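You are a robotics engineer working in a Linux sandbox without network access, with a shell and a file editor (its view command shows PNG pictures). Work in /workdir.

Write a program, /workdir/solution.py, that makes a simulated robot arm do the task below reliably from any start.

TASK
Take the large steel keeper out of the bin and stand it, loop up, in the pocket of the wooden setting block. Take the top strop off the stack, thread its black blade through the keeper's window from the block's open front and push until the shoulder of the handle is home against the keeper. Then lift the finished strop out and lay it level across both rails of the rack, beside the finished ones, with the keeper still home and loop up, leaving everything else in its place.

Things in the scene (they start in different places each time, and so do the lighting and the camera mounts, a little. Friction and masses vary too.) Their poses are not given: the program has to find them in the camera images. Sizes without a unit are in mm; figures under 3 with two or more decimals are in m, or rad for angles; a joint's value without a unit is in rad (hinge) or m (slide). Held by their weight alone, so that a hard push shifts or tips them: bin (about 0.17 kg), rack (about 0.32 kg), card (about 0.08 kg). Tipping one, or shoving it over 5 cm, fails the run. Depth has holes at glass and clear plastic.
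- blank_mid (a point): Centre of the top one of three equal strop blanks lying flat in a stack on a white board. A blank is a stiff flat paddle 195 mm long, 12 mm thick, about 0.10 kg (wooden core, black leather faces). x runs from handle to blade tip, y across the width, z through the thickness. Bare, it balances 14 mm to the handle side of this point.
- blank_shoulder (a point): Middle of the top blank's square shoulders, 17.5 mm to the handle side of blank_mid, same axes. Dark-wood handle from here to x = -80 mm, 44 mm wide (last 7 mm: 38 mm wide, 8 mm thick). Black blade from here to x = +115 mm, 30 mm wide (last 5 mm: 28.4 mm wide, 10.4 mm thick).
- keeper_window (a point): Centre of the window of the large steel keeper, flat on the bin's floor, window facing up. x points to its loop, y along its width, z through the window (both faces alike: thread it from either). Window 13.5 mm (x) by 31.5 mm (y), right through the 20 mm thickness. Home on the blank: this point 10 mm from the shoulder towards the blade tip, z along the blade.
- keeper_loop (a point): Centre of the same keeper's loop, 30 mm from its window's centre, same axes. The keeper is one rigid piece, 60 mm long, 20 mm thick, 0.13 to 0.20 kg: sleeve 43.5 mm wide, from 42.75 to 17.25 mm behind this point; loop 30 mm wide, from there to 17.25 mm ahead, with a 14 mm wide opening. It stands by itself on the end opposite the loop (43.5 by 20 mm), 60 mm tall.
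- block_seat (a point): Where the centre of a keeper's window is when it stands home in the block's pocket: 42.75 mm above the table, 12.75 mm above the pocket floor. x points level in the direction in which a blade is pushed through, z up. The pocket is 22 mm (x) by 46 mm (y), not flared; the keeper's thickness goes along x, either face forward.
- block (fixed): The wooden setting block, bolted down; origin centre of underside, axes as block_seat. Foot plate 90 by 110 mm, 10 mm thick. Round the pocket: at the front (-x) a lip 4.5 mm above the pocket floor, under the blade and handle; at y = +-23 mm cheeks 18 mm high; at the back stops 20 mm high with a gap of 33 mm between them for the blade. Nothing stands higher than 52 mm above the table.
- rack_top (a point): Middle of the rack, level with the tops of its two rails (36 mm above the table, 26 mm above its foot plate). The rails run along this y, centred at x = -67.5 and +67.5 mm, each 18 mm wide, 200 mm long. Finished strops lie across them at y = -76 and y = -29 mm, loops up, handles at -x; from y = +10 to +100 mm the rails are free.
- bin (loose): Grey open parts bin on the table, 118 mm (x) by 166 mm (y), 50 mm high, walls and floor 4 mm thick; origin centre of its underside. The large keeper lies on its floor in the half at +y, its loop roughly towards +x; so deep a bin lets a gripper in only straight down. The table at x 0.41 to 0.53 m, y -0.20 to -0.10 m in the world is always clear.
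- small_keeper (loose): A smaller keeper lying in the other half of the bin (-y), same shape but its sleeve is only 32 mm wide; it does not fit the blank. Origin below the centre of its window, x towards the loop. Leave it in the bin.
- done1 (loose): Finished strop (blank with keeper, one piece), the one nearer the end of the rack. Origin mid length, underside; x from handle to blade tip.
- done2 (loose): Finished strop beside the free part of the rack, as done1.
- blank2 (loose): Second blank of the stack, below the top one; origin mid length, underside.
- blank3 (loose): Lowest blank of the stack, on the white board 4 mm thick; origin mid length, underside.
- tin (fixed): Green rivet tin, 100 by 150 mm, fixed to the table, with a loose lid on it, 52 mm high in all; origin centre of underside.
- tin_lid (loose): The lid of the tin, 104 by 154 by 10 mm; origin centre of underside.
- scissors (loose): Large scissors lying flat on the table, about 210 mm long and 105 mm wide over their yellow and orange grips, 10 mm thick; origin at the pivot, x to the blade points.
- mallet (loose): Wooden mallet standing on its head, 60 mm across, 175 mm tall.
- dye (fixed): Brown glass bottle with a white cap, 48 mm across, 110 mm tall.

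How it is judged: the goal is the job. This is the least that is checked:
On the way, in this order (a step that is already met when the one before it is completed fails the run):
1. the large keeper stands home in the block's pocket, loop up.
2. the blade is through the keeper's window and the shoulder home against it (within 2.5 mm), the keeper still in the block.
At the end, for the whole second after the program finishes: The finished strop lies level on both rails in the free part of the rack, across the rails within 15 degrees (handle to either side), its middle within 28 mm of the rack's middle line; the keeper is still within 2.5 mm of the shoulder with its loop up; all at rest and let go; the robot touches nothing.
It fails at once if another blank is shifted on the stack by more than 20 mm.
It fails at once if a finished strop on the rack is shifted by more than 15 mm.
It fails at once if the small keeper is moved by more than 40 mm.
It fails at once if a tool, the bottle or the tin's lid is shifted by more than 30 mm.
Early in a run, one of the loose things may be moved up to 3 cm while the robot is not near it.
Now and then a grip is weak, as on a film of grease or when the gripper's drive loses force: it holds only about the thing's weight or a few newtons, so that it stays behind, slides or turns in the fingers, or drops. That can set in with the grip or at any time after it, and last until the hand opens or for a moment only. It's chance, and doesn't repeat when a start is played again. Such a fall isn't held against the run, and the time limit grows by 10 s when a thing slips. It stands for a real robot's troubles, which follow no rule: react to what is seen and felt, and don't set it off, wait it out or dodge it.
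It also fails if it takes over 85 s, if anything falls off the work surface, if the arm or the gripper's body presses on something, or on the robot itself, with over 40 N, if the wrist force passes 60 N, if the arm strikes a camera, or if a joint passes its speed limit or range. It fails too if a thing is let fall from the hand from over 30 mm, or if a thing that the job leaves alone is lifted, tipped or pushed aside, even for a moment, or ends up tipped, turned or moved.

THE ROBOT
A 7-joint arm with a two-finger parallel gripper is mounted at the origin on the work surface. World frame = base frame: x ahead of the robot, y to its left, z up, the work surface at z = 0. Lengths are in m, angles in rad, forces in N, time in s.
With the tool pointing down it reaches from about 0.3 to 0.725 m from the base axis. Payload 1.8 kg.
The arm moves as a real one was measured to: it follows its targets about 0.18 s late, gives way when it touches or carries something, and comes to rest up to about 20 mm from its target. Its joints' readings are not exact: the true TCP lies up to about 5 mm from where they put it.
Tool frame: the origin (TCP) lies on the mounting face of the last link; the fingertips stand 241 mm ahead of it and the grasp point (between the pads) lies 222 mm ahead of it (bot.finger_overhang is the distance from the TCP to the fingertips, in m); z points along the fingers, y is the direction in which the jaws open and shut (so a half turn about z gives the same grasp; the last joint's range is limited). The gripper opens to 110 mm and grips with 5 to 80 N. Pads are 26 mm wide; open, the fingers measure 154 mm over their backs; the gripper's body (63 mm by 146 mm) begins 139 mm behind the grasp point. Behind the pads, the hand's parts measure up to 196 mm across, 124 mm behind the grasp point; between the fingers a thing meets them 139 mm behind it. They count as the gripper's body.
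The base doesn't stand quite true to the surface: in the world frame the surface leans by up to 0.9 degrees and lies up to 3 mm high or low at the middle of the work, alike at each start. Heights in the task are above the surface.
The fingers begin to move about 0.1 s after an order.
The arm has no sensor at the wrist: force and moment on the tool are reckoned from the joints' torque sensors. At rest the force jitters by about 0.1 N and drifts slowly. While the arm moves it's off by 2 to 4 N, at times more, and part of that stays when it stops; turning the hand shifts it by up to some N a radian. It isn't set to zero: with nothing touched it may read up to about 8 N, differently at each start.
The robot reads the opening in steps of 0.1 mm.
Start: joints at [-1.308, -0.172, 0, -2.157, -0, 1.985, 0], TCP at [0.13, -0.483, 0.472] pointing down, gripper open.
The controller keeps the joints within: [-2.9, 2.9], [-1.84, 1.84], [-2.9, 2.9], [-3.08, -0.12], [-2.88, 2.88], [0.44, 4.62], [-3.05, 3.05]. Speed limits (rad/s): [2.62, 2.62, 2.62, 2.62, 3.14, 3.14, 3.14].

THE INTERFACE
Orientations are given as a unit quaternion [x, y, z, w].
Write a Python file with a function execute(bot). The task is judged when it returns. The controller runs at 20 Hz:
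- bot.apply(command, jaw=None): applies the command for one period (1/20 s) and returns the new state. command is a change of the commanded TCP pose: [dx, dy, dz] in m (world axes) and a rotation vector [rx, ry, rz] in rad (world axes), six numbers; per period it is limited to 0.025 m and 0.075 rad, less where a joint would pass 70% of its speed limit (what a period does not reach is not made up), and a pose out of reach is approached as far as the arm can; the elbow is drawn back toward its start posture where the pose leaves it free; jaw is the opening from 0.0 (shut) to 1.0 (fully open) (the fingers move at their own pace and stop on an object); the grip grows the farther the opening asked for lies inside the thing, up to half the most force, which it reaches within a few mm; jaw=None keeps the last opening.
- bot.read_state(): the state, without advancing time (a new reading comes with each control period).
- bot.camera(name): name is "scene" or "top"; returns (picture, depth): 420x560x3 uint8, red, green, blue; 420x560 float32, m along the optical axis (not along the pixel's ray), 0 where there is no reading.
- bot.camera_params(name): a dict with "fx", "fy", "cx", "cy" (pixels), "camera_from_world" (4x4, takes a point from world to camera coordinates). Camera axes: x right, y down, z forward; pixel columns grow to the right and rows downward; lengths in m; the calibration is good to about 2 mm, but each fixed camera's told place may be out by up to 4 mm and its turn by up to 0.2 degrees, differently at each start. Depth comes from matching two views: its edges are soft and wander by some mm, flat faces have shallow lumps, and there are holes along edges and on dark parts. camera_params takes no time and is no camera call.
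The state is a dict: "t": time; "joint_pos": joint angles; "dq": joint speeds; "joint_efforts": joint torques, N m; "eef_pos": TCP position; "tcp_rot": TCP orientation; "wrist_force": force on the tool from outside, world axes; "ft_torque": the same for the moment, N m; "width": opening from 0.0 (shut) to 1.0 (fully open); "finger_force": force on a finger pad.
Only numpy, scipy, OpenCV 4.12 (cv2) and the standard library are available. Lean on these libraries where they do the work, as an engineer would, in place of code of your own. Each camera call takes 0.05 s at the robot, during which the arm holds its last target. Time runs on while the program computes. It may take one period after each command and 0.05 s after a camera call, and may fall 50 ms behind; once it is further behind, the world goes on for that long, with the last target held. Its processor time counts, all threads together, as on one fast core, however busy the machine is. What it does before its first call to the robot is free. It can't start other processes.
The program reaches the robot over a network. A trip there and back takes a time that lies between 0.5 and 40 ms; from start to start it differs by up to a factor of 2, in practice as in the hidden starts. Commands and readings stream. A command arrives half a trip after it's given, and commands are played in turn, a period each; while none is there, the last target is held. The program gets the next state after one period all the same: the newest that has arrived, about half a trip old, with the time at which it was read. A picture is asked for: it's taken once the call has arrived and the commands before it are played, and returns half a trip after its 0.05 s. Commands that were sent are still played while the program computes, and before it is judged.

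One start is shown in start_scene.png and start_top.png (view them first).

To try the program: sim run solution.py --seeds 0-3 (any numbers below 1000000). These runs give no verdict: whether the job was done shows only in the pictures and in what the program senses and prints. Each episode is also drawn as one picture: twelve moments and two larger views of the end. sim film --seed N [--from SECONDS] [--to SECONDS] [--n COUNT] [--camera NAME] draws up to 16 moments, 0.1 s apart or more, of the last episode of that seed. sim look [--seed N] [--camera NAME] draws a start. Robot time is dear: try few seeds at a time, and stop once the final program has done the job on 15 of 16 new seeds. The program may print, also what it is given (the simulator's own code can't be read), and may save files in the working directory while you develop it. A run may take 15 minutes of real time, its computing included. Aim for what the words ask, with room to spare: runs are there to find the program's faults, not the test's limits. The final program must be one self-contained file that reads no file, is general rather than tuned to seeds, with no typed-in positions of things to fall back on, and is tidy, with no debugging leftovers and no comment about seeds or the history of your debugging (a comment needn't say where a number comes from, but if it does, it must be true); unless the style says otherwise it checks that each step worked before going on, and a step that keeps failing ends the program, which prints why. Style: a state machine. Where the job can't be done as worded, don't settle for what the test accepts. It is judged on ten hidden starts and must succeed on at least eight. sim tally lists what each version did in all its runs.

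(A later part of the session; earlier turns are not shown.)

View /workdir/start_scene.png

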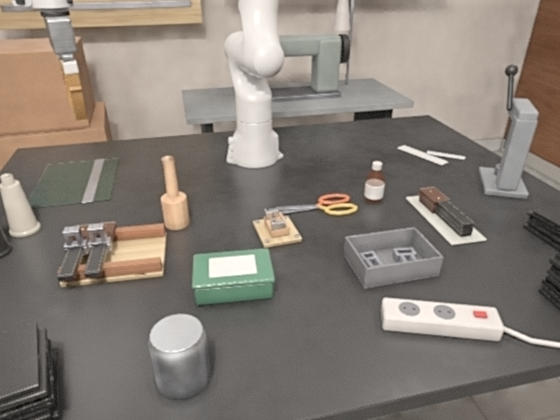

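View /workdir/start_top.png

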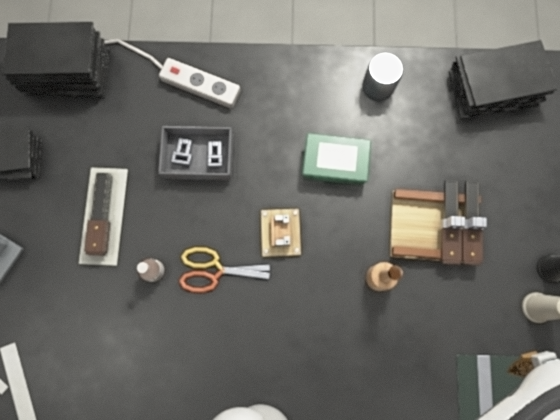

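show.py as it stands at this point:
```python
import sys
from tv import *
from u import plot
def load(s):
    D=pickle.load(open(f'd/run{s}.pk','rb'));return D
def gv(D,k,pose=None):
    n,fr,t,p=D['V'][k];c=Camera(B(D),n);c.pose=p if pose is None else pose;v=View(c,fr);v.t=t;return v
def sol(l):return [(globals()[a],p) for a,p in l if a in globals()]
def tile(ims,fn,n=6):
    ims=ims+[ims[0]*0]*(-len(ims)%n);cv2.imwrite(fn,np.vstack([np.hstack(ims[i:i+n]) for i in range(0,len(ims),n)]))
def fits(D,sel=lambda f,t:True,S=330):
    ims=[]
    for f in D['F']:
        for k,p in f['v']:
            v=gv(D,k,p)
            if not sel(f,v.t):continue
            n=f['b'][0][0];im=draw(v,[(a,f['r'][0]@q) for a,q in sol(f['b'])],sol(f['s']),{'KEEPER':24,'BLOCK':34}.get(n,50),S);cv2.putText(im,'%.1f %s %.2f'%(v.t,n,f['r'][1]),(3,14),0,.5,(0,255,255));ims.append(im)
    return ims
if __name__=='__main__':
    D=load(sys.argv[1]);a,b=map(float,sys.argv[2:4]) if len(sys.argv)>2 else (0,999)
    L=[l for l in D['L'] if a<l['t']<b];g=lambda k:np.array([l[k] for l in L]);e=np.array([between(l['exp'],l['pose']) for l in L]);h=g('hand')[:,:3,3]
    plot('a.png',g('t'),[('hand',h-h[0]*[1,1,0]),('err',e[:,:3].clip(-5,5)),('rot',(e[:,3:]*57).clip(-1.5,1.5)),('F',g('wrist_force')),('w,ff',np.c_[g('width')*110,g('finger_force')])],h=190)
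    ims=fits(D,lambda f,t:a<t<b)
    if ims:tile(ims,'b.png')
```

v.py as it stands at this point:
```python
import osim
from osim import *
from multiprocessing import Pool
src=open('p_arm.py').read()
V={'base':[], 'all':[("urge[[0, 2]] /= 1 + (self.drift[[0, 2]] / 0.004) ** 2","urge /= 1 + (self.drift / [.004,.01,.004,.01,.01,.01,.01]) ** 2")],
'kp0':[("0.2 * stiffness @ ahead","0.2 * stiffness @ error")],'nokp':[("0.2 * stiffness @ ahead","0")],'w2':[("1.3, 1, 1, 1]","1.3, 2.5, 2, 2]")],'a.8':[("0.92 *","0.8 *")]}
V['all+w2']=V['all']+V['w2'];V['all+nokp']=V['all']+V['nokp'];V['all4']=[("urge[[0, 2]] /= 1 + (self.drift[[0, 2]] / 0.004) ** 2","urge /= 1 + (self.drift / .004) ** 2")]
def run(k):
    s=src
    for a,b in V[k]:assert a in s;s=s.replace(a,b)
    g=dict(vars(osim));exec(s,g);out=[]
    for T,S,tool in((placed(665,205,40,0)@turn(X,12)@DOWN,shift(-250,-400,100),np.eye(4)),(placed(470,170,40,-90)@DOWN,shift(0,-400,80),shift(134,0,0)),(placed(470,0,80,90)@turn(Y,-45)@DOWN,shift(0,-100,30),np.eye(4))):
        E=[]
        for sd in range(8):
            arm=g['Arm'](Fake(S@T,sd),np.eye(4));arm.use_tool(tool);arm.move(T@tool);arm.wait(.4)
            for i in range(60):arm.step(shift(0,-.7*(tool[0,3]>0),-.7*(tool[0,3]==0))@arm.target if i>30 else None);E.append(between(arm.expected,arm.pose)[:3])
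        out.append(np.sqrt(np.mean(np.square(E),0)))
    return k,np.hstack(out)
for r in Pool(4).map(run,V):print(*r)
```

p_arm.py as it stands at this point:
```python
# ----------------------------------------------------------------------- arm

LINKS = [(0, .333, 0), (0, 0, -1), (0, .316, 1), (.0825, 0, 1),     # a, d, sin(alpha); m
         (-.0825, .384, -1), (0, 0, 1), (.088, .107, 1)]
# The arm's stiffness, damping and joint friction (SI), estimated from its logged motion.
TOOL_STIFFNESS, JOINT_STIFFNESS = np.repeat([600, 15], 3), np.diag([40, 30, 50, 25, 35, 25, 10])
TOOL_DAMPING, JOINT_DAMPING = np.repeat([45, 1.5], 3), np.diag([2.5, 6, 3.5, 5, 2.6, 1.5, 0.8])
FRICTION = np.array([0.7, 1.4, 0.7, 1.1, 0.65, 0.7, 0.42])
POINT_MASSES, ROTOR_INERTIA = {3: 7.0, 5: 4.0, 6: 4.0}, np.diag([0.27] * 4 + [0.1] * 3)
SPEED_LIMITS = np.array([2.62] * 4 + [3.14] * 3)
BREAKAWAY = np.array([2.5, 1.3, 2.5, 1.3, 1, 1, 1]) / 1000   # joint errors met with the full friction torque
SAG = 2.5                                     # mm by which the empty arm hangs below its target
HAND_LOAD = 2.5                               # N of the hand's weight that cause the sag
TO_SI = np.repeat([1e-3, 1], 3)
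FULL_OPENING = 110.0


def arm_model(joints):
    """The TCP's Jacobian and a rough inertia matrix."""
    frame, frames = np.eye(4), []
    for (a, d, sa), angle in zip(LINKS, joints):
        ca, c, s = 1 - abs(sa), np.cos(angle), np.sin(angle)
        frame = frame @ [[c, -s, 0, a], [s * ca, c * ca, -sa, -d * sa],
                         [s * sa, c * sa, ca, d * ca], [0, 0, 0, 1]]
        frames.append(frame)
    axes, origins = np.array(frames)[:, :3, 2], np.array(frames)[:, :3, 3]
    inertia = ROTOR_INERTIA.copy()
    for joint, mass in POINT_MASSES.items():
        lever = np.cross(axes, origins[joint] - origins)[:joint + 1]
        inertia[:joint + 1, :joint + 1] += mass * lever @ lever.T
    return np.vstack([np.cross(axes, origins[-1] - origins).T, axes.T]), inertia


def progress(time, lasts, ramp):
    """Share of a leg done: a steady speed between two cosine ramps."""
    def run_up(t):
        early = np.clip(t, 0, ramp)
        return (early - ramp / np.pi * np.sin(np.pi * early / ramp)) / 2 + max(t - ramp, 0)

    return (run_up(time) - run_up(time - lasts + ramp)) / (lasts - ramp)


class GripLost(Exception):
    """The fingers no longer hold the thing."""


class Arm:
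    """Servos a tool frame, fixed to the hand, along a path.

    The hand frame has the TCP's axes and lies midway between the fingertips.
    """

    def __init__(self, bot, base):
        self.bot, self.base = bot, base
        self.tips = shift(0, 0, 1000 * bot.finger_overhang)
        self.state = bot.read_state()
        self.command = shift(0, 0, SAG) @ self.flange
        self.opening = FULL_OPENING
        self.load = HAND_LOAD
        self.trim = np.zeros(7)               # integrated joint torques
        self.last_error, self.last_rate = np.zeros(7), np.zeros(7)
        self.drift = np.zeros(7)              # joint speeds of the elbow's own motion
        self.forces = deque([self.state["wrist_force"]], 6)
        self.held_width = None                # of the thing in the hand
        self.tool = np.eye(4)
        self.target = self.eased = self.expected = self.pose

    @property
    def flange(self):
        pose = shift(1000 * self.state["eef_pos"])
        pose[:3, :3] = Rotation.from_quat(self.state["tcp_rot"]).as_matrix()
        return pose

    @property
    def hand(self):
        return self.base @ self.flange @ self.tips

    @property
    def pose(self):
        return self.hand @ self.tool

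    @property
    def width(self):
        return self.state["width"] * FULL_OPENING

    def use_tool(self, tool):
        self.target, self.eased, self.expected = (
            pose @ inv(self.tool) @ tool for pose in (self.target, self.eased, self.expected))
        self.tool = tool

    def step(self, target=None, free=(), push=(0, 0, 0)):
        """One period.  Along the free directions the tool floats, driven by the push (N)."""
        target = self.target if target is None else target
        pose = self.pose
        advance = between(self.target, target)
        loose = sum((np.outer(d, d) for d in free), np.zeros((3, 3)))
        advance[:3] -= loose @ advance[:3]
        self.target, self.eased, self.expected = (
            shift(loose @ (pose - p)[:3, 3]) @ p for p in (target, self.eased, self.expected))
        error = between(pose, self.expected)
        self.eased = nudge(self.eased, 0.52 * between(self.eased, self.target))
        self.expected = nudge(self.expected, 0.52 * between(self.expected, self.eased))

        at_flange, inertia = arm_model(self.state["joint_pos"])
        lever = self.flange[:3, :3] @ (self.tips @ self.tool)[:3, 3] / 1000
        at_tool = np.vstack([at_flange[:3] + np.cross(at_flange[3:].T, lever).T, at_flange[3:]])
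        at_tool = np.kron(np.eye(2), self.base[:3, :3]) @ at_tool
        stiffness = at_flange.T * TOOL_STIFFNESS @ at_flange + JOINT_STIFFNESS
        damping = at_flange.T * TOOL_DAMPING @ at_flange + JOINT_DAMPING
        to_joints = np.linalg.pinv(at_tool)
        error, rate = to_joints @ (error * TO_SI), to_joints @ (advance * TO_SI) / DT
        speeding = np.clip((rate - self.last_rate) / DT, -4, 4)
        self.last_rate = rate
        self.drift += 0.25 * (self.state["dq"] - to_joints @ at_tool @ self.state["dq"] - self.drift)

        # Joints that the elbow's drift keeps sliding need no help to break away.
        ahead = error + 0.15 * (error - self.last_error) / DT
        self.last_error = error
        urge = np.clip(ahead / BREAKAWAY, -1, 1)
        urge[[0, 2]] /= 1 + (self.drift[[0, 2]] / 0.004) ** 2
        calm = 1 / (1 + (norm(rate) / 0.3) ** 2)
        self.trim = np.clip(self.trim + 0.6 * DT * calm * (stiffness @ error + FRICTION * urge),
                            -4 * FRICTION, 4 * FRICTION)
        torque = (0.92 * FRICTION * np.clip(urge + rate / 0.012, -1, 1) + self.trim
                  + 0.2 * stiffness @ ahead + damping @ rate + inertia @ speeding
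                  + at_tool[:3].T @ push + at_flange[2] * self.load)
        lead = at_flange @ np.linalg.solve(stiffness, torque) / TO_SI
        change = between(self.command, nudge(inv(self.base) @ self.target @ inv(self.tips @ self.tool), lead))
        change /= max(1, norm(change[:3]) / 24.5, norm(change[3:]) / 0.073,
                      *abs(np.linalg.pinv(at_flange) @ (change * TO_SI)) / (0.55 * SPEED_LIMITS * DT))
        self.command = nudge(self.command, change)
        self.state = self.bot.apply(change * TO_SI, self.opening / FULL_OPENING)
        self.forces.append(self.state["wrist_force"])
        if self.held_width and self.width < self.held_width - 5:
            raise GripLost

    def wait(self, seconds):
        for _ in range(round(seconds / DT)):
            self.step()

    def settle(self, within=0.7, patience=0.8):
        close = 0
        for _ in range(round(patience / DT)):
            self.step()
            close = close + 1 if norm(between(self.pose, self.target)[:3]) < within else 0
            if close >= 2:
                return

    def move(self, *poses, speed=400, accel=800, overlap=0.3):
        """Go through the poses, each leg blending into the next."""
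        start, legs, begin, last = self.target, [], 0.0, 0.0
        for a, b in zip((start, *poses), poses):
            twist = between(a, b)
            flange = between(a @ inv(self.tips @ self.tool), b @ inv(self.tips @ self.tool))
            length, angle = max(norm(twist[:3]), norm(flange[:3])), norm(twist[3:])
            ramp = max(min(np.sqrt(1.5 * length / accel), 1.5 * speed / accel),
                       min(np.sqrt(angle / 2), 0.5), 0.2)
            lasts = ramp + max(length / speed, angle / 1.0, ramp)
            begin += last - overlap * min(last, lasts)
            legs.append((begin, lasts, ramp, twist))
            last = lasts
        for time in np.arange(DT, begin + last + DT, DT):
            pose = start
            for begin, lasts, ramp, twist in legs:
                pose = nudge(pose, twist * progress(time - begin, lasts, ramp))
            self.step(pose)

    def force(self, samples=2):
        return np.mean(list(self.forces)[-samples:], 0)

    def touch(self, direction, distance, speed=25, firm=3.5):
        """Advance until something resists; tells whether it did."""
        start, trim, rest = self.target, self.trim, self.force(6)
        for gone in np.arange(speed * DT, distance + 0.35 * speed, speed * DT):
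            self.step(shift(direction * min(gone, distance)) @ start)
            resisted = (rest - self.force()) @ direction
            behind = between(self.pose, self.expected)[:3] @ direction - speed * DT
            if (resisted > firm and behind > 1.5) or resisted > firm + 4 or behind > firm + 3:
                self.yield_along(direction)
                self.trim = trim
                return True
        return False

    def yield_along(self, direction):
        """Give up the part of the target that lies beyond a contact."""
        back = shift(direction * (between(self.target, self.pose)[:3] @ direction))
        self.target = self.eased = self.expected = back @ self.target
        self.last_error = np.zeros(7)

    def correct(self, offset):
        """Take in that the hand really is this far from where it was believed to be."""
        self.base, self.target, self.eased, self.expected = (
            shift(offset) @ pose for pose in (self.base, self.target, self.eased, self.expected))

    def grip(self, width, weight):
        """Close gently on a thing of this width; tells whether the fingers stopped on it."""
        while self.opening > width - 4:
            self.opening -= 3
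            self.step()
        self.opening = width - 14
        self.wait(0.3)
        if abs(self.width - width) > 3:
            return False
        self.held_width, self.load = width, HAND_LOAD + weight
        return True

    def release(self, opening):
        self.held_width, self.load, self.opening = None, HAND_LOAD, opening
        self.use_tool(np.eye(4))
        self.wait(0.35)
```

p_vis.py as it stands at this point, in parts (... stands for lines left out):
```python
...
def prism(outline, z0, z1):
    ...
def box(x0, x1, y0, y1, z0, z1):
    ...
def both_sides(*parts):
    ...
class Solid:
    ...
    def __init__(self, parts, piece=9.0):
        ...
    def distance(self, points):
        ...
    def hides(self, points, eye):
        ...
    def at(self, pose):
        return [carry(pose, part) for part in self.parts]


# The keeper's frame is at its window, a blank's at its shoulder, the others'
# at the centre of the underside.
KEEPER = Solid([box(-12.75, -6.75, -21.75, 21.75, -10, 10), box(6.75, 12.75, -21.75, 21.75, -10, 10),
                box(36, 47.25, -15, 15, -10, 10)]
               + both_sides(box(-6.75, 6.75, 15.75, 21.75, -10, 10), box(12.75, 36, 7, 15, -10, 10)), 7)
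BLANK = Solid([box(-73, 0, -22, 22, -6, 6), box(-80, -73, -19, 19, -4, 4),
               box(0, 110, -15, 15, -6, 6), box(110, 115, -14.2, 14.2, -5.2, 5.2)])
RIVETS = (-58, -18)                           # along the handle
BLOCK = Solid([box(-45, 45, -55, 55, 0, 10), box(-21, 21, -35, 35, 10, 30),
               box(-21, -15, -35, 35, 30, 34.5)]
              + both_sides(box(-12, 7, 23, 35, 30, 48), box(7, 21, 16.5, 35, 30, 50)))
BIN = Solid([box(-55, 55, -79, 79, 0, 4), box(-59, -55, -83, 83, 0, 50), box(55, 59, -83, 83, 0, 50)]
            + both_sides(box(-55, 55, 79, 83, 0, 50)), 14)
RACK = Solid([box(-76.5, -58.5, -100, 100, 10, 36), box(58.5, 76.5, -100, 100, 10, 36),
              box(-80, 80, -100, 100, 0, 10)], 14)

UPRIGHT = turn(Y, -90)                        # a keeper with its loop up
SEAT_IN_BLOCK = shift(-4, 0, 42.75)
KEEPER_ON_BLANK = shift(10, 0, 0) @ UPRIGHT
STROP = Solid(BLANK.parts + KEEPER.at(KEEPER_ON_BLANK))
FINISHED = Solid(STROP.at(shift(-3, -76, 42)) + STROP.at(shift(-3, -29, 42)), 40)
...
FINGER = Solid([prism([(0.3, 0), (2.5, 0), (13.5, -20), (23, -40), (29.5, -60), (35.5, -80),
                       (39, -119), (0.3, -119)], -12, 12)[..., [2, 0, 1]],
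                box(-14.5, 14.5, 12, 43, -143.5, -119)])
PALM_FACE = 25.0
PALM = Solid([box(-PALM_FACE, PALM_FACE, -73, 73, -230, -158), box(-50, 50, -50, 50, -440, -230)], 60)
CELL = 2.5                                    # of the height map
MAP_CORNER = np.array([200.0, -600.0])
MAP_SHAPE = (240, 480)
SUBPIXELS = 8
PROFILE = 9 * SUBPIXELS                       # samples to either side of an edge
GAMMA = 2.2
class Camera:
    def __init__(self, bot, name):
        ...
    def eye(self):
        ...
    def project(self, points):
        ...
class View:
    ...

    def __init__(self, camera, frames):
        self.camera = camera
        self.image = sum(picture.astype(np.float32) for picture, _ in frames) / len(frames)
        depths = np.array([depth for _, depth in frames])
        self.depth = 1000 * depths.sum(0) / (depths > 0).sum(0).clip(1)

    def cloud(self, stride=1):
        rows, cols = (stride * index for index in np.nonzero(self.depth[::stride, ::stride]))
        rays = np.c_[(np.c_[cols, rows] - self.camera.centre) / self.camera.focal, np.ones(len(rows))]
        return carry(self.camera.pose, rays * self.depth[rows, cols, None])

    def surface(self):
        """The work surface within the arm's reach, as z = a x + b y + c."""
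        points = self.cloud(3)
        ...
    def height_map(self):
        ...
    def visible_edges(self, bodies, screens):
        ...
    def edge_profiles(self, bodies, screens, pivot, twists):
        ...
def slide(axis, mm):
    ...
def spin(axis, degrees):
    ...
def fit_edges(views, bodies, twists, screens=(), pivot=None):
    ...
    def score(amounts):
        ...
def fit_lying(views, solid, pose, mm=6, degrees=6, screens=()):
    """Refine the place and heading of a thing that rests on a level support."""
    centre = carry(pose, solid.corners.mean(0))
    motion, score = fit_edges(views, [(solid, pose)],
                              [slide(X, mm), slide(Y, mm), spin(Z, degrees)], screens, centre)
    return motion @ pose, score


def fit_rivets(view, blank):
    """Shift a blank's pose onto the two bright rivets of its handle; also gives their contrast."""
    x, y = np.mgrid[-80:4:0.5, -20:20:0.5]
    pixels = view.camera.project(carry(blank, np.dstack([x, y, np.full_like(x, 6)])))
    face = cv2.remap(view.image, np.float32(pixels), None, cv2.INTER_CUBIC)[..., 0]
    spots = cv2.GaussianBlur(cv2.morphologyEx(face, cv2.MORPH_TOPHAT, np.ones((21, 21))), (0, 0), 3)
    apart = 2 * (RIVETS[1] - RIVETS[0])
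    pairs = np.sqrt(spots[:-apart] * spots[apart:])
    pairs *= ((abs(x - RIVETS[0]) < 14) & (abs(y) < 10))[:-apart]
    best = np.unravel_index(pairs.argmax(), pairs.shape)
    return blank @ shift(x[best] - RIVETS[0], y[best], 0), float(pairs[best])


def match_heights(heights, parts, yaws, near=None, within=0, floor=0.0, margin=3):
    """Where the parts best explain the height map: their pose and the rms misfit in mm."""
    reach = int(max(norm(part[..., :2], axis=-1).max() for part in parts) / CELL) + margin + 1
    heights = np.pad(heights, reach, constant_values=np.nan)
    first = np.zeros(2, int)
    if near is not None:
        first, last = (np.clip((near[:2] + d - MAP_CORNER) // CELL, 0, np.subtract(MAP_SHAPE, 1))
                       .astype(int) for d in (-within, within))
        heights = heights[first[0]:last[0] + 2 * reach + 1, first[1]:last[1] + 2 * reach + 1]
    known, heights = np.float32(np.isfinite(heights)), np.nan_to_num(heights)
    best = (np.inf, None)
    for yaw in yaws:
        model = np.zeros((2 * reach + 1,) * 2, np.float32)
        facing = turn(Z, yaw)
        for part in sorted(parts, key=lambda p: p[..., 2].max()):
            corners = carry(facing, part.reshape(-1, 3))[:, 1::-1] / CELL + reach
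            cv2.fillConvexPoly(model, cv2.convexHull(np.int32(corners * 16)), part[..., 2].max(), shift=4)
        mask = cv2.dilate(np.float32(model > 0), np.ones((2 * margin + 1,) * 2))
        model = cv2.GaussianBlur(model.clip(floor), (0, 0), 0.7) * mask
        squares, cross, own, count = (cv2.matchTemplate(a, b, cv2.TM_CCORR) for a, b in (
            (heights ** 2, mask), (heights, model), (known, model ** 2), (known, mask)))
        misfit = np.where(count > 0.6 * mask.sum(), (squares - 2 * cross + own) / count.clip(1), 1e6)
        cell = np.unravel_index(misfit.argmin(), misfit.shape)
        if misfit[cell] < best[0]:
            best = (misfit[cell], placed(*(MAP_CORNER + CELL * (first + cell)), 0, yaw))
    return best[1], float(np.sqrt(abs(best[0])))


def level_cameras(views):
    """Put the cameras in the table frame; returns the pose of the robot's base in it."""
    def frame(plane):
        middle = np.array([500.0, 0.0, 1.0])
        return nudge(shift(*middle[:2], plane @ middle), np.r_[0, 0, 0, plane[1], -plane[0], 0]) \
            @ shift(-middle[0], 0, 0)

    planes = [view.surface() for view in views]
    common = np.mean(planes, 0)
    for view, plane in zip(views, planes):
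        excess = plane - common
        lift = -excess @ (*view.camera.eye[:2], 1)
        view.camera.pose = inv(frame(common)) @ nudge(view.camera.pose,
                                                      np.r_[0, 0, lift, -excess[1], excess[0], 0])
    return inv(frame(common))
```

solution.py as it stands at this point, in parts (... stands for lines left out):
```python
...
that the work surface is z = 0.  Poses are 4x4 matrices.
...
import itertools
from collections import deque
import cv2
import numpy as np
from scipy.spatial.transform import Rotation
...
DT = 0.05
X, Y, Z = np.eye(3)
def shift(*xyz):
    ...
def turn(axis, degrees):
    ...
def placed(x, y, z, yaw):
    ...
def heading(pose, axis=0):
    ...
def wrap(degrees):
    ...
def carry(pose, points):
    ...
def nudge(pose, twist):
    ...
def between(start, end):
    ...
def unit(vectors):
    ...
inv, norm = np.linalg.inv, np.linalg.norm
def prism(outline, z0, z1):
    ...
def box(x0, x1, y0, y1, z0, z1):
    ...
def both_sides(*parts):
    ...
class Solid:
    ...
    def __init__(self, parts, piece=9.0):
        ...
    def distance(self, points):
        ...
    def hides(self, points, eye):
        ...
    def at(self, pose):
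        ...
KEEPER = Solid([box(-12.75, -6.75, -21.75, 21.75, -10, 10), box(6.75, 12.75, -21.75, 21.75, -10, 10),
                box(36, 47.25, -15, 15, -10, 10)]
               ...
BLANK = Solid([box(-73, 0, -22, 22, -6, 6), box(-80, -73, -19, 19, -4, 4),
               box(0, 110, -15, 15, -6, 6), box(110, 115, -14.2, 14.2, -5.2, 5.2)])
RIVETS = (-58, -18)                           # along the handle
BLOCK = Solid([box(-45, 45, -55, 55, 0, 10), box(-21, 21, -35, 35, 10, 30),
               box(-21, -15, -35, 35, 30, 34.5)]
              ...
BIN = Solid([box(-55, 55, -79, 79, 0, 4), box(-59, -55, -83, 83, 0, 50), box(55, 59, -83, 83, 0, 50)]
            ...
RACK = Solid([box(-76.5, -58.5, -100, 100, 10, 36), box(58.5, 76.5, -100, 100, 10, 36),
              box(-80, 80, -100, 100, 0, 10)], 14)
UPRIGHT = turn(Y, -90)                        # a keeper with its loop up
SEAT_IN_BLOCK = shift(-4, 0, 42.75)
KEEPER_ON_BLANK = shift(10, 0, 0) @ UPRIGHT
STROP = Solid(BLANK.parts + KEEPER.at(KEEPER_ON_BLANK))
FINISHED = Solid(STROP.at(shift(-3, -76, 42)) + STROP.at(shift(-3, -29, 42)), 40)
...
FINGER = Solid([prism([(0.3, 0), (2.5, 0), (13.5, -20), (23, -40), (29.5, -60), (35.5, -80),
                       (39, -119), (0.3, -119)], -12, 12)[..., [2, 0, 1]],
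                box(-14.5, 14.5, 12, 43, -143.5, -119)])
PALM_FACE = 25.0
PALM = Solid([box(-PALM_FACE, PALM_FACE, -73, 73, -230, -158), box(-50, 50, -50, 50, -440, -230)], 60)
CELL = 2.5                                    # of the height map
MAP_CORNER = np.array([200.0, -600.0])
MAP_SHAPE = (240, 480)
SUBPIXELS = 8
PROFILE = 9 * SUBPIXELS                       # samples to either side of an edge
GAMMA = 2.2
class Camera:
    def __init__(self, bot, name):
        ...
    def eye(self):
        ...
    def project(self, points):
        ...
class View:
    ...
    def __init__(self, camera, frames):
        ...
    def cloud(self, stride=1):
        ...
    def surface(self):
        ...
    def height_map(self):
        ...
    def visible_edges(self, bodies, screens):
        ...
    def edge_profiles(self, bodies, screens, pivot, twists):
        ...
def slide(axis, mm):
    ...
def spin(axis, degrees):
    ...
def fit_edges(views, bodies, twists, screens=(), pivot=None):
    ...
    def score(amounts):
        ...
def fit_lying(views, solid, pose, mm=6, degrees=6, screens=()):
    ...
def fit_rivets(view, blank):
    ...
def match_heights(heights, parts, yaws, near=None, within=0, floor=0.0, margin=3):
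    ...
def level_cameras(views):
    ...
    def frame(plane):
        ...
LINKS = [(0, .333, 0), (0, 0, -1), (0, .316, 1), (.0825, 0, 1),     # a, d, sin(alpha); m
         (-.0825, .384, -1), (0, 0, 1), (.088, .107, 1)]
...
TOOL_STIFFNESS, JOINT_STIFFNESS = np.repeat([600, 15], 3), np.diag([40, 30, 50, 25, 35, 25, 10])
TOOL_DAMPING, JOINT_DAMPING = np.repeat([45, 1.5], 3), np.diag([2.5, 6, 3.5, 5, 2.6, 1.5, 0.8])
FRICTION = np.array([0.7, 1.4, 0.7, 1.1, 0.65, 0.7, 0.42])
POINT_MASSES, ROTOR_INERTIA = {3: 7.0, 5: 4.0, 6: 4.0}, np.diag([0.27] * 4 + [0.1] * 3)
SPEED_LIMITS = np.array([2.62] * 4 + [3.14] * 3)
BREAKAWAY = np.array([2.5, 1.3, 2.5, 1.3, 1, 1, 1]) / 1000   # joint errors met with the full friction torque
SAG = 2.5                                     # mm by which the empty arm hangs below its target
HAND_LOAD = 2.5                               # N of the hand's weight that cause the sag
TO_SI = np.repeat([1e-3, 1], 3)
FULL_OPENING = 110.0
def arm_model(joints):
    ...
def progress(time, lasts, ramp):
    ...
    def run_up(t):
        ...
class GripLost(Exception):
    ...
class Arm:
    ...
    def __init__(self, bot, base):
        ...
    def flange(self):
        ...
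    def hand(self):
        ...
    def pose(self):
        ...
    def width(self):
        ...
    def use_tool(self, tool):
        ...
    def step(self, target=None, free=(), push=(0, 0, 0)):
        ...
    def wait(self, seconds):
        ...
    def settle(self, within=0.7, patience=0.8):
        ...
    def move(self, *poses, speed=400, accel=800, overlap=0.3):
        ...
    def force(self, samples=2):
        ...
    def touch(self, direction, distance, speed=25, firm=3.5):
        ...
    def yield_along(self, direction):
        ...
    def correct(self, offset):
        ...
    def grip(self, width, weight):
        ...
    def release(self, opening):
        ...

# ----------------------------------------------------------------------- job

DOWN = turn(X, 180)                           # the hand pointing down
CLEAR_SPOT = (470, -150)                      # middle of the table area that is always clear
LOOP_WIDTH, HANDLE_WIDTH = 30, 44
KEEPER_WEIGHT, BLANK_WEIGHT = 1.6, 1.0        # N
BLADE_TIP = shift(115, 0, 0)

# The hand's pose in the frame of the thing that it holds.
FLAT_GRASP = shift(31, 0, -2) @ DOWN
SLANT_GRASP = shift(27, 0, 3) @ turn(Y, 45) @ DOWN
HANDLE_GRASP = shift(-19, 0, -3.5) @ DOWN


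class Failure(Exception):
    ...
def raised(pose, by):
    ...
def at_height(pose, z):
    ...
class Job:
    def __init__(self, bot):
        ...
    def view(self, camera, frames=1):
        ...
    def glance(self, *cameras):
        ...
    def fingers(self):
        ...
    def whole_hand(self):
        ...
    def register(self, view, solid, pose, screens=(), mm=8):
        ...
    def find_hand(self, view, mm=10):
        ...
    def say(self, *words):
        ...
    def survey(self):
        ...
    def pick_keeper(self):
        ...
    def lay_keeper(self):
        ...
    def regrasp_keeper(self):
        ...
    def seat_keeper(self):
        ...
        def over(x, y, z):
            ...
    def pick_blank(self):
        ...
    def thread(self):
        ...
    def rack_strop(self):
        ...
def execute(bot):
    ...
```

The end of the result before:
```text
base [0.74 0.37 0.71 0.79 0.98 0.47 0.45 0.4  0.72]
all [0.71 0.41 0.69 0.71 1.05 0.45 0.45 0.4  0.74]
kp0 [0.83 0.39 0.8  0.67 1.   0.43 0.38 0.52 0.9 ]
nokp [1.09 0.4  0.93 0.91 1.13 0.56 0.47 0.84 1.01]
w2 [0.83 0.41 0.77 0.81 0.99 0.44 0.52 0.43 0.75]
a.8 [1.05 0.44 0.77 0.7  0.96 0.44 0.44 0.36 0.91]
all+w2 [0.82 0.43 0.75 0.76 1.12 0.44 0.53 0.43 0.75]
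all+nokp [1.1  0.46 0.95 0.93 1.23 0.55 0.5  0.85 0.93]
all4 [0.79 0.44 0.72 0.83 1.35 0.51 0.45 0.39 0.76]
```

```bash
cd /workdir; cat > v.py <<'E'
from show import *
for s,a,b in((4,5.6,6.5),(6,5.8,6.6)):
  for l in load(s)['L']:
    if a<l['t']<b:print('%.2f'%l['t'],(l['dq']*1000).round(),between(l['exp'],l['pose'])*[1,1,1,1e3,1e3,1e3])
E
python3 v.py
```

```text
5.61 [   1.   28.    3.   -1.  167.   -0. -121.] [-1.15  0.18 -2.59 -3.25  0.87  2.38]
5.66 [   0.   -9.   -5.    8.  153.   12. -108.] [-1.74  1.73 -2.14  2.7   3.01  3.1 ]
5.71 [  1.  -5. -13.  15.  94.  -3. -52.] [-1.6   2.84 -1.18  7.35  3.35  3.17]
5.76 [ 72.  -4. -97.  16.   4.   2.   1.] [-1.04  2.47 -0.62  7.24  2.52  1.99]
5.81 [ 104.   -3. -144.   10.   -1.    0.   -2.] [-0.34  0.98 -0.51  3.65  1.16  1.35]
5.86 [ 104.    3. -134.    0.   -2.   -2.    2.] [-0.05 -0.57 -0.91 -0.5   0.52  0.96]
5.91 [  85.   -2. -100.   -0.    9.    2.    0.] [ 0.02 -1.63 -1.36 -4.04  0.22  0.98]
5.96 [ 10.  -1.   8.  -4. 121.   1. -70.] [-0.23 -1.13 -1.48 -3.14  0.85  0.36]
6.01 [  8.  -4.  -2.   0. 135.  -7. -96.] [-0.73  0.59 -1.36  1.92  2.28  1.28]
6.06 [  2.  -4.   0.   1.  99.  -5. -79.] [-1.09  1.97 -1.16  6.36  3.35  2.28]
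6.11 [  8.  -2. -11.   1.  -8.   2. -17.] [-1.16  2.38 -1.01  7.8   3.49  4.01]
6.16 [ 70.  -9. -95.   3.  -2.   2.   3.] [-0.97  1.85 -0.97  6.33  2.96  3.95]
6.21 [ 102.  -11. -130.   -2.   -0.   -1.   -1.] [-0.63  0.64 -1.03  2.89  2.01  3.73]
6.26 [  93.   -9. -102.    3.  -20.   -1.   -2.] [-0.34 -0.5  -1.13 -0.63  1.12  3.64]
6.31 [ 70.  -5. -73.  -4.   5.  -9.  -3.] [-0.17 -1.06 -1.11 -3.25  0.32  3.98]
6.36 [ 16.   1.  -7.   1. 100.  -1.   3.] [-0.27 -0.62 -1.05 -2.64  0.55  2.87]
6.41 [  1.   1.   2.   2.  92.   0. -56.] [-0.61  0.49 -1.    1.01  1.78  0.87]
6.46 [ -4.  -5.  -2.   3.  67.  -1. -59.] [-0.86  1.4  -0.93  4.29  2.64  1.38]
5.84 [ 17.  -2. -20.   9.   8.   1. -73.] [-0.27  1.98 -0.2   6.18  0.16  0.79]
5.89 [ 42.   0. -60.   0.  -3.   2. -57.] [-0.07  1.5  -0.22  5.07 -0.76  3.86]
5.94 [  79.    1. -101.    2.   -1.   -1.   -1.] [ 0.01  0.62 -0.61  2.59 -1.02  4.18]
5.99 [  89.    1. -112.   -4.   -0.   -2.   -0.] [ 0.11 -0.51 -1.17 -0.93 -1.29  4.16]
6.04 [ 54.  -4. -60.   1. 111.   4.   1.] [ 0.03 -0.8  -1.54 -1.97 -0.85  2.83]
6.09 [ 17.   0. -18.   1. 111.  -0.  -2.] [-0.2   0.2  -1.44  1.29  0.48 -0.57]
6.14 [  0.  -1.   2.   2.  67.  -1. -37.] [-0.4   1.2  -1.28  4.51  1.53 -2.84]
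6.19 [  1.   1.   1.   1.  49.  -1. -59.] [-0.53  1.84 -1.17  6.76  1.78 -1.78]
6.24 [ 14.   2. -18.  -0.  -7.  -3. -57.] [-0.53  1.91 -1.15  7.15  1.4   0.61]
6.29 [ 44.  -2. -61.   0.  11.  -3. -50.] [-0.44  1.39 -1.32  5.89  0.76  3.04]
6.34 [ 68.  -1. -95.   2.  28.  -0.   1.] [-0.28  0.51 -1.62  3.58  0.39  3.16]
6.39 [ 69. -14. -73.  12.  -6. -16.  -1.] [-0.04 -0.19 -1.71  1.03 -0.27  3.24]
6.44 [ 64. -14. -56.  -1.  27.  -9.   2.] [-0.02 -0.26 -1.38 -0.7  -0.64  3.78]
6.49 [ 31.   0. -29.  -3.  82.  -4.  -0.] [-0.27  0.21 -1.38 -0.14  0.06  2.74]
6.54 [ 6. -2. -4.  0. 74. -1. -2.] [-0.55  1.07 -1.3   2.38  1.26  0.54]
6.59 [ 0. -1. -3. -2. 57.  2. -0.] [-0.69  1.76 -1.2   4.78  2.08 -1.41]
```

```bash
cd /workdir; python3 - <<'E'
s=open('p_arm.py').read()
s=s.replace("urge[[0, 2]] /= 1 + (self.drift[[0, 2]] / 0.004) ** 2","urge /= 1 + (self.drift / SLIDING) ** 2")
s=s.replace("SAG = 2.5 ","SLIDING = np.array([4, 20, 4, 20, 15, 20, 15]) / 1000        # joint speeds at which that help is halved\nSAG = 2.5 ")
s=s.replace("np.clip(urge + rate / 0.012, -1, 1) + self.trim\n                  + 0.2","np.clip(urge + rate / 0.012 + self.drift / 0.04, -1, 1)\n                  + self.trim + 0.2").replace("self.drift += 0.25","self.drift += 0.18")
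a=s.index("    def grip(");b=s.index("    def release")
s=s[:a]+'''    def grip(self, narrowest, widest, weight):
        """Close gently; tells whether the fingers hold, firmly, something of the right width."""
        opening = self.opening
        for _ in range(3):
            while self.opening > max(narrowest - 14, 0):
                self.opening = max(self.opening - 3, 0)
                self.step()
            self.wait(0.2)
            if not narrowest - 6 < self.width < widest + 2:
                return False
            if self.firm:
                self.held_width, self.load = narrowest, HAND_LOAD + weight
                return True
            self.opening = opening
            self.wait(0.4)
        return False

'''+s[b:]
s=s.replace("self.held_width - 5","self.held_width - 8")
s=s.replace("    def use_tool",'''    @property
    def firm(self):
        return self.state["finger_force"] > 25

    def use_tool''')
s=s.replace("min(np.sqrt(angle / 2), 0.5), 0.2)","min(np.sqrt(angle / 2), 0.5), 0.22)")
open('p_arm.py','w').write(s)

s=open('p_vis.py').read()
s=s.replace("RACK = Solid","BIN_IN_DEPTH = [box(-62, -52, -86, 86, 0, 42), box(52, 62, -86, 86, 0, 42),     # thin walls look thick\n                *both_sides(box(-55, 55, 76, 86, 0, 42)), BIN.parts[0]]\nRACK = Solid")
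s=s.replace("def level_cameras",'''def changes(heights, before, near, within):
    """Point clouds of the things that have turned up near a place, the largest first."""
    risen = cv2.morphologyEx(np.uint8(heights - before > 6), cv2.MORPH_CLOSE, np.ones((3, 3)))
    count, labels = cv2.connectedComponents(cv2.morphologyEx(risen, cv2.MORPH_OPEN, np.ones((3, 3))))
    clouds = []
    for label in range(1, count):
        cells = np.argwhere((labels == label) & np.isfinite(heights))
        points = np.c_[MAP_CORNER + CELL * cells, heights[tuple(cells.T)]]
        if len(points) > 60 and norm(points.mean(0)[:2] - near[:2]) < within:
            clouds.append(points)
    return sorted(clouds, key=len, reverse=True)


def face_heights(views, pose, x0, x1, z0, z1, half_width=8):
    """Points, in the pose's frame, that the views show in a narrow box along its x axis."""
    clouds = [carry(inv(pose), view.cloud()) for view in views]
    return [p[(p[:, 0] > x0) & (p[:, 0] < x1) & (abs(p[:, 1]) < half_width)
              & (p[:, 2] > z0) & (p[:, 2] < z1)] for p in clouds]


def blade_droop(views, blank, pivot):
    """Degrees by which the blade hangs below the blank's pose, turning about x = pivot; None if unseen."""
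    droops = []
    for points in face_heights(views, blank, 48, 106, -60, 30):
        points = points[carry(blank, points)[:, 2] > 16]
        if len(points) > 30:
            droops.append(np.median(np.degrees(np.arctan2(6 - points[:, 2], points[:, 0] - pivot))))
    return np.mean(droops) if droops else None


def brightness_steps(view, pose, xs, ys):
    """Rise in linear brightness along y in the pose's plane, averaged over x."""
    x, y = np.meshgrid(xs, ys)
    light = []
    for side in (-1.1, 1.1):
        pixels = view.camera.project(carry(pose, np.dstack([x, y + side, 0 * x])))
        colour = cv2.remap(view.image, np.float32(pixels), None, cv2.INTER_CUBIC)
        light.append(np.mean((cv2.cvtColor(colour, cv2.COLOR_RGB2GRAY).clip(0) / 255) ** GAMMA, 1))
    return light[1] - light[0]


def blade_sideways(view, blank, x0, x1):
    """How far the blade lies to the blank's +y, from its stretch over a light background."""
    ys = np.arange(-24, 24, 0.1)
    steps = brightness_steps(view, blank, np.arange(x0, x1), ys)
    eye = carry(inv(blank), view.camera.eye)
    seen_width = 30 + 12 * max(abs(eye[1]) - 15, 0) / eye[2]
    apart = round(10 * seen_width)
    return ys[np.argmax((-steps[:-apart]).clip(0) * steps[apart:].clip(0))] + seen_width / 2


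def level_cameras''')
a=s.index("def fit_rivets");b=s.index("def match_heights")
s=s[:a]+'''def fit_rivets(view, blank, rivets=RIVETS, along=14, across=10):
    """Shift a blank's pose onto the bright rivets of its handle; also gives their contrast."""
    x, y = np.mgrid[-24:24:0.5, -20:20:0.5]
    contrast = 1.0 * ((abs(x) < along) & (abs(y) < across))
    for rivet in rivets:
        pixels = view.camera.project(carry(blank, np.dstack([x + rivet, y, np.full_like(x, 6)])))
        red = cv2.remap(view.image, np.float32(pixels), None, cv2.INTER_CUBIC)[..., 0]
        spots = cv2.GaussianBlur(cv2.morphologyEx(red, cv2.MORPH_TOPHAT, np.ones((21, 21))), (0, 0), 3)
        contrast *= spots ** (1 / len(rivets))
    best = np.unravel_index(contrast.argmax(), contrast.shape)
    return blank @ shift(x[best], y[best], 0), float(contrast[best])


'''+s[b:]
open('p_vis.py','w').write(s)
E
cat > v.py <<'E'
from show import *
for s in(1,2,3,6,7):
    D=load(s);f=[f for f in D['F'] if f['b'][0][0]=='BLANK'][-1];top=gv(D,*f['v'][0]);sc=gv(D,*f['v'][1]);p0=f['b'][0][1]
    blk=D['F'][1]['r'][0]@D['F'][1]['b'][0][1];seat=blk@SEAT_IN_BLOCK
    t0=time.time();d=blade_droop([top,sc],p0,-19);p=p0@shift(-19,0,0)@turn(Y,d)@shift(19,0,0);y=blade_sideways(top,p,100,108);r,c=fit_rivets(sc,p@shift(0,y,0),RIVETS[:1],14,8)
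    print(s,'droop %.2f dz %.2f y %.2f'%(d,-np.radians(d)*134,y),(inv(p)@r)[:3,3],c,time.time()-t0)
    k=f['v'][0][0]-2;print('   keeper',[(len(q),q[:,0].mean().round(1),np.median(q[:,2]).round(1)) for q in face_heights([gv(D,k),gv(D,k+1,sc.camera.pose)],seat,-30,30,40,70,12)])
    for k in range(f['v'][1][0]+2,len(D['V'])-4,2):
        v=gv(D,k);l=[l for l in D['L'] if l['t']<v.t][-1];p=l['pose']@shift(-115,0,0);r,c=fit_rivets(v,p,RIVETS[:1],14,8);print('     ',(inv(seat)@l['pose'])[:3,3],(inv(p)@r)[:3,3],c)
for i in range(8):
    D=load(i);top=gv(D,0,D['F'][0]['v'][0][1]);H=top.height_map();t,m=match_heights(H,BIN_IN_DEPTH,range(-15,16,5));q,sc=fit_lying([top],BIN,t,9,7);print(ps(t),ps(q),m,sc,match_heights(H*0,BIN_IN_DEPTH,[0])[1])
E
python3 -W ignore v.py
```

```text
1 droop 0.08 dz -0.19 y -2.39 [8.5  5.11 0.  ] 29.96174430847168 0.08974170684814453
   keeper [(86, np.float64(15.4), np.float64(46.5)), (32, np.float64(13.3), np.float64(44.0))]
      [21.91 -0.11  0.18] [-13.   -7.5   0. ] 26.279808044433594
      [105.14   0.44  -0.32] [0. 2. 0.] 30.316051483154297
2 droop -0.03 dz 0.07 y -1.01 [ 1.   -7.01  0.  ] 24.05502700805664 0.06395435333251953
   keeper [(58, np.float64(-0.1), np.float64(44.4)), (30, np.float64(1.3), np.float64(44.8))]
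      [1.17 0.42 0.29] [-6.   1.5  0. ] 58.31825256347656
      [ 1.25  0.44 -0.25] [-6. -0.  0.] 56.97332763671875
      [19.57  0.51  0.74] [-5.  0.  0.] 63.12731170654297
      [111.37   0.76   0.94] [-5.5 -0.5  0. ] 35.30738830566406
3 droop 1.67 dz -3.90 y -2.53 [4.   3.47 0.  ] 44.913814544677734 0.0400996208190918
   keeper [(66, np.float64(-1.1), np.float64(45.7)), (34, np.float64(0.5), np.float64(44.9))]
      [-4.54  0.8  -0.17] [ 0.5 -1.   0. ] 24.83806037902832
      [19.45  0.24 -0.86] [ 1.  -0.5 -0. ] 44.092918395996094
      [105.71   0.93  -1.18] [-0.5 -1.  -0. ] 27.64173698425293
6 droop 4.72 dz -11.03 y 3.08 [2.5  0.08 0.  ] 47.75413131713867 0.04153108596801758
   keeper [(65, np.float64(0.2), np.float64(46.8)), (28, np.float64(2.5), np.float64(45.2))]
      [-15.16   0.46   0.77] [-1.  1.  0.] 39.31018829345703
      [-15.2    0.5    0.03] [0.  2.5 0. ] 63.40643310546875
      [-15.19   0.47   0.8 ] [0. 3. 0.] 46.687339782714844
      [-15.31   1.32   0.48] [ 0.5  3.  -0. ] 67.30131530761719
      [-15.21  -1.06   0.83] [-0.5  1.5  0. ] 38.49892044067383
7 droop 0.96 dz -2.24 y -3.31 [0.   4.19 0.  ] 32.63144302368164 0.042473793029785156
   keeper [(72, np.float64(3.7), np.float64(45.3)), (29, np.float64(3.4), np.float64(46.4))]
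      [-8.28  0.84  0.16] [0. 2. 0.] 49.43939971923828
      [-8.21  0.23 -0.62] [0.  1.5 0. ] 53.39704895019531
      [-8.61  1.47  0.65] [1. 3. 0.] 46.7760009765625
      [-8.21  0.71  0.68] [ 0.5  2.5 -0. ] 52.09242630004883
      [-8.28 -0.21 -0.22] [-0.  3. -0.] 72.39474487304688
Traceback (most recent call last):
  File "/workdir/v.py", line 11, in <module>
    D=load(i);top=gv(D,0,D['F'][0]['v'][0][1]);H=top.height_map();t,m=match_heights(H,BIN_IN_DEPTH,range(-15,16,5));q,sc=fit_lying([top],BIN,t,9,7);print(ps(t),ps(q),m,sc,match_heights(H*0,BIN_IN_DEPTH,[0])[1])
  File "/workdir/show.py", line 5, in load
    D=pickle.load(open(f'd/run{s}.pk','rb'));return D
                  ~~~~^^^^^^^^^^^^^^^^^^^^^
FileNotFoundError: [Errno 2] No such file or directory: 'd/run0.pk'
```

```bash
cd /workdir; python3 - <<'E'
s=open('p_vis.py').read()
a=s.index("def brightness_steps");b=s.index("def level_cameras")
s=s[:a]+'''def wood_steps(view, pose, xs, ys):
    """How sharply black leather gives way to light wood along y in the pose's plane."""
    x, y = np.meshgrid(xs, ys)
    wood = []
    for side in (-1.1, 1.1):
        pixels = view.camera.project(carry(pose, np.dstack([x, y + side, 0 * x])))
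        colour = cv2.remap(view.image, np.float32(pixels), None, cv2.INTER_CUBIC)
        wood.append(np.mean((colour.clip(0) / 255) ** GAMMA @ (1, 0, -0.6), 1))
    return wood[1] - wood[0]


def fit_blade_tip(view, blank):
    """Shift a blank's pose onto its blade's tip, seen from above against the block's wood."""
    offsets = np.arange(-7, 7, 0.1)
    eye = carry(inv(blank), view.camera.eye)
    half = 15 + 6 * abs(eye[1]) / eye[2]
    stretch = np.arange(98, 108)
    sides = wood_steps(view, blank, stretch, offsets + half) - wood_steps(view, blank, stretch, offsets - half)
    blank = blank @ shift(0, offsets[sides.argmax()], 0)
    end = wood_steps(view, blank @ BLADE_TIP @ turn(Z, -90), np.arange(-10, 11), offsets)
    return blank @ shift(offsets[end.argmax()], 0, 0)


'''+s[b:]
s=s.replace("STROP = ","BLADE_TIP = shift(115, 0, 0)\nSTROP = ")
s=s.replace('''    def cloud(self, stride=1):
        rows, cols = (stride * index for index in np.nonzero(self.depth[::stride, ::stride]))
''','''    def cloud(self, stride=1, around=None):
        """The points seen, all or only those in the part of the picture around a point."""
        depth, col, row = self.depth, 0, 0
        if around is not None:
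            col, row = (self.camera.project(around).astype(int) - 50).clip(0)
            depth = depth[row:row + 100, col:col + 100]
        rows, cols = stride * np.argwhere(depth[::stride, ::stride]).T + [[row], [col]]
''').replace("view.cloud()) for view in views]","view.cloud(around=carry(pose, X * (x0 + x1) / 2))) for view in views]")
open('p_vis.py','w').write(s)
E
cat > v.py <<'E'
from show import *
for s in(1,2,3,6,7):
    D=load(s);f=[f for f in D['F'] if f['b'][0][0]=='BLANK'][-1];top=gv(D,*f['v'][0]);sc=gv(D,*f['v'][1]);p0=f['b'][0][1]
    blk=D['F'][1]['r'][0]@D['F'][1]['b'][0][1];seat=blk@SEAT_IN_BLOCK
    d=blade_droop([top,sc],p0,-19);p=p0@shift(-19,0,0)@turn(Y,d)@shift(19,0,0);q=fit_blade_tip(top,p);cor=inv(f['r'][0]@p0)@q
    print(s,'droop %.2f'%d,(inv(p)@q)[:3,3])
    for k in range(f['v'][1][0]+2,len(D['V'])-4,2):
        v=gv(D,k);l=[l for l in D['L'] if l['t']<v.t][-1];p=l['pose']@shift(-115,0,0)@cor;h=l['hand']
        scr=[(FINGER,h@turn(Z,a)@shift(0,21,0)) for a in(0,180)]+[(BLOCK,blk),(KEEPER,seat@UPRIGHT)]
        m,c=fit_edges([v],[(BLANK,p)],[slide(p[:3,0],12),slide(Z,2)],scr);print('     ',(inv(seat)@p@BLADE_TIP)[:3,3],(inv(p)@m@p)[:3,3],'%.2f'%c)
for i in range(1,8):
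    D=load(i);top=gv(D,0,D['F'][0]['v'][0][1]);H=top.height_map();t,m=match_heights(H,BIN_IN_DEPTH,range(-15,16,5));q,sc=fit_lying([top],BIN,t,9,7);print(ps(t),ps(q),m,sc,match_heights(H*0,BIN_IN_DEPTH,[0])[1])
E
python3 -W ignore v.py
```

```text
1 droop 0.08 [ 6.9 -4.   0. ]
      [27.17  1.33 -2.12] [-3.83 -0.    3.11] 0.58
      [110.39   1.91  -2.64] [-4.28 -0.    3.34] 0.63
2 droop -0.03 [ 6.6 -1.2  0. ]
      [ 1.59  0.51 -1.53] [-4.37  0.    1.96] 0.62
      [ 1.67  0.52 -2.06] [-5.06  0.    2.29] 0.62
      [19.99  0.6  -1.07] [-4.21  0.    1.6 ] 0.59
      [111.78   0.85  -0.87] [-5.66  0.    1.6 ] 0.47
3 droop 1.67 [ 6.9 -1.9  0. ]
      [ 1.93  1.05 -3.5 ] [-4.37 -0.    0.56] 0.49
      [25.94  0.47 -4.18] [-7.26  0.    0.73] 0.47
      [112.19   1.19  -4.51] [-9.12  0.    3.76] 0.39
6 droop 4.72 [3.8 2.5 0. ]
      [-14.93   4.57 -15.31] [-2.66  0.01  2.32] 0.71
      [-14.99   4.64 -16.04] [-2.06  0.01  2.32] 0.71
      [-14.93   4.56 -15.28] [-2.01  0.    3.01] 0.71
      [-15.11   5.43 -15.6 ] [-1.54  0.01  2.39] 0.70
      [-14.95   3.04 -15.25] [-1.96  0.    2.69] 0.72
7 droop 0.96 [-0.4 -0.8 -0. ]
      [-7.29 -0.92 -0.77] [-3.69 -0.01 -3.36] 0.38
      [-7.24 -1.53 -1.55] [-3.29 -0.   -3.31] 0.38
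      [-7.63 -0.29 -0.28] [-4.02 -0.01 -3.33] 0.39
      [-7.23 -1.06 -0.25] [-4.4  -0.   -3.31] 0.38
      [-7.3  -1.97 -1.16] [-2.34 -0.01 -3.36] 0.38
[ 645. -170.    0.   -5.] [ 643.84 -168.29    0.     -6.24] 10.753074645996094 0.7024712562561035 16.15746307373047
[657.5 182.5   0.    0. ] [651.84 180.81   0.     0.09] 10.409934043884277 0.5368353724479675 16.157461166381836
[ 652.5 -172.5    0.    -5. ] [ 651.54 -168.25   -0.     -2.98] 10.10438060760498 0.6309774518013 16.077682495117188
[645.  167.5   0.    0. ] [644.82 166.74   0.    -0.24] 9.763410568237305 0.4970727264881134 16.03829574584961
[ 640.  -187.5    0.     5. ] [ 638.38 -183.64    0.      3.79] 9.807650566101074 0.5732313990592957 16.15746307373047
[652.5 175.    0.    5. ] [650.14 172.66   0.     6.63] 10.012685775756836 0.5911691784858704 16.15746307373047
[635. 180.   0.   0.] [630.64 173.88   0.    -1.57] 10.319036483764648 0.518355667591095 16.077682495117188
```

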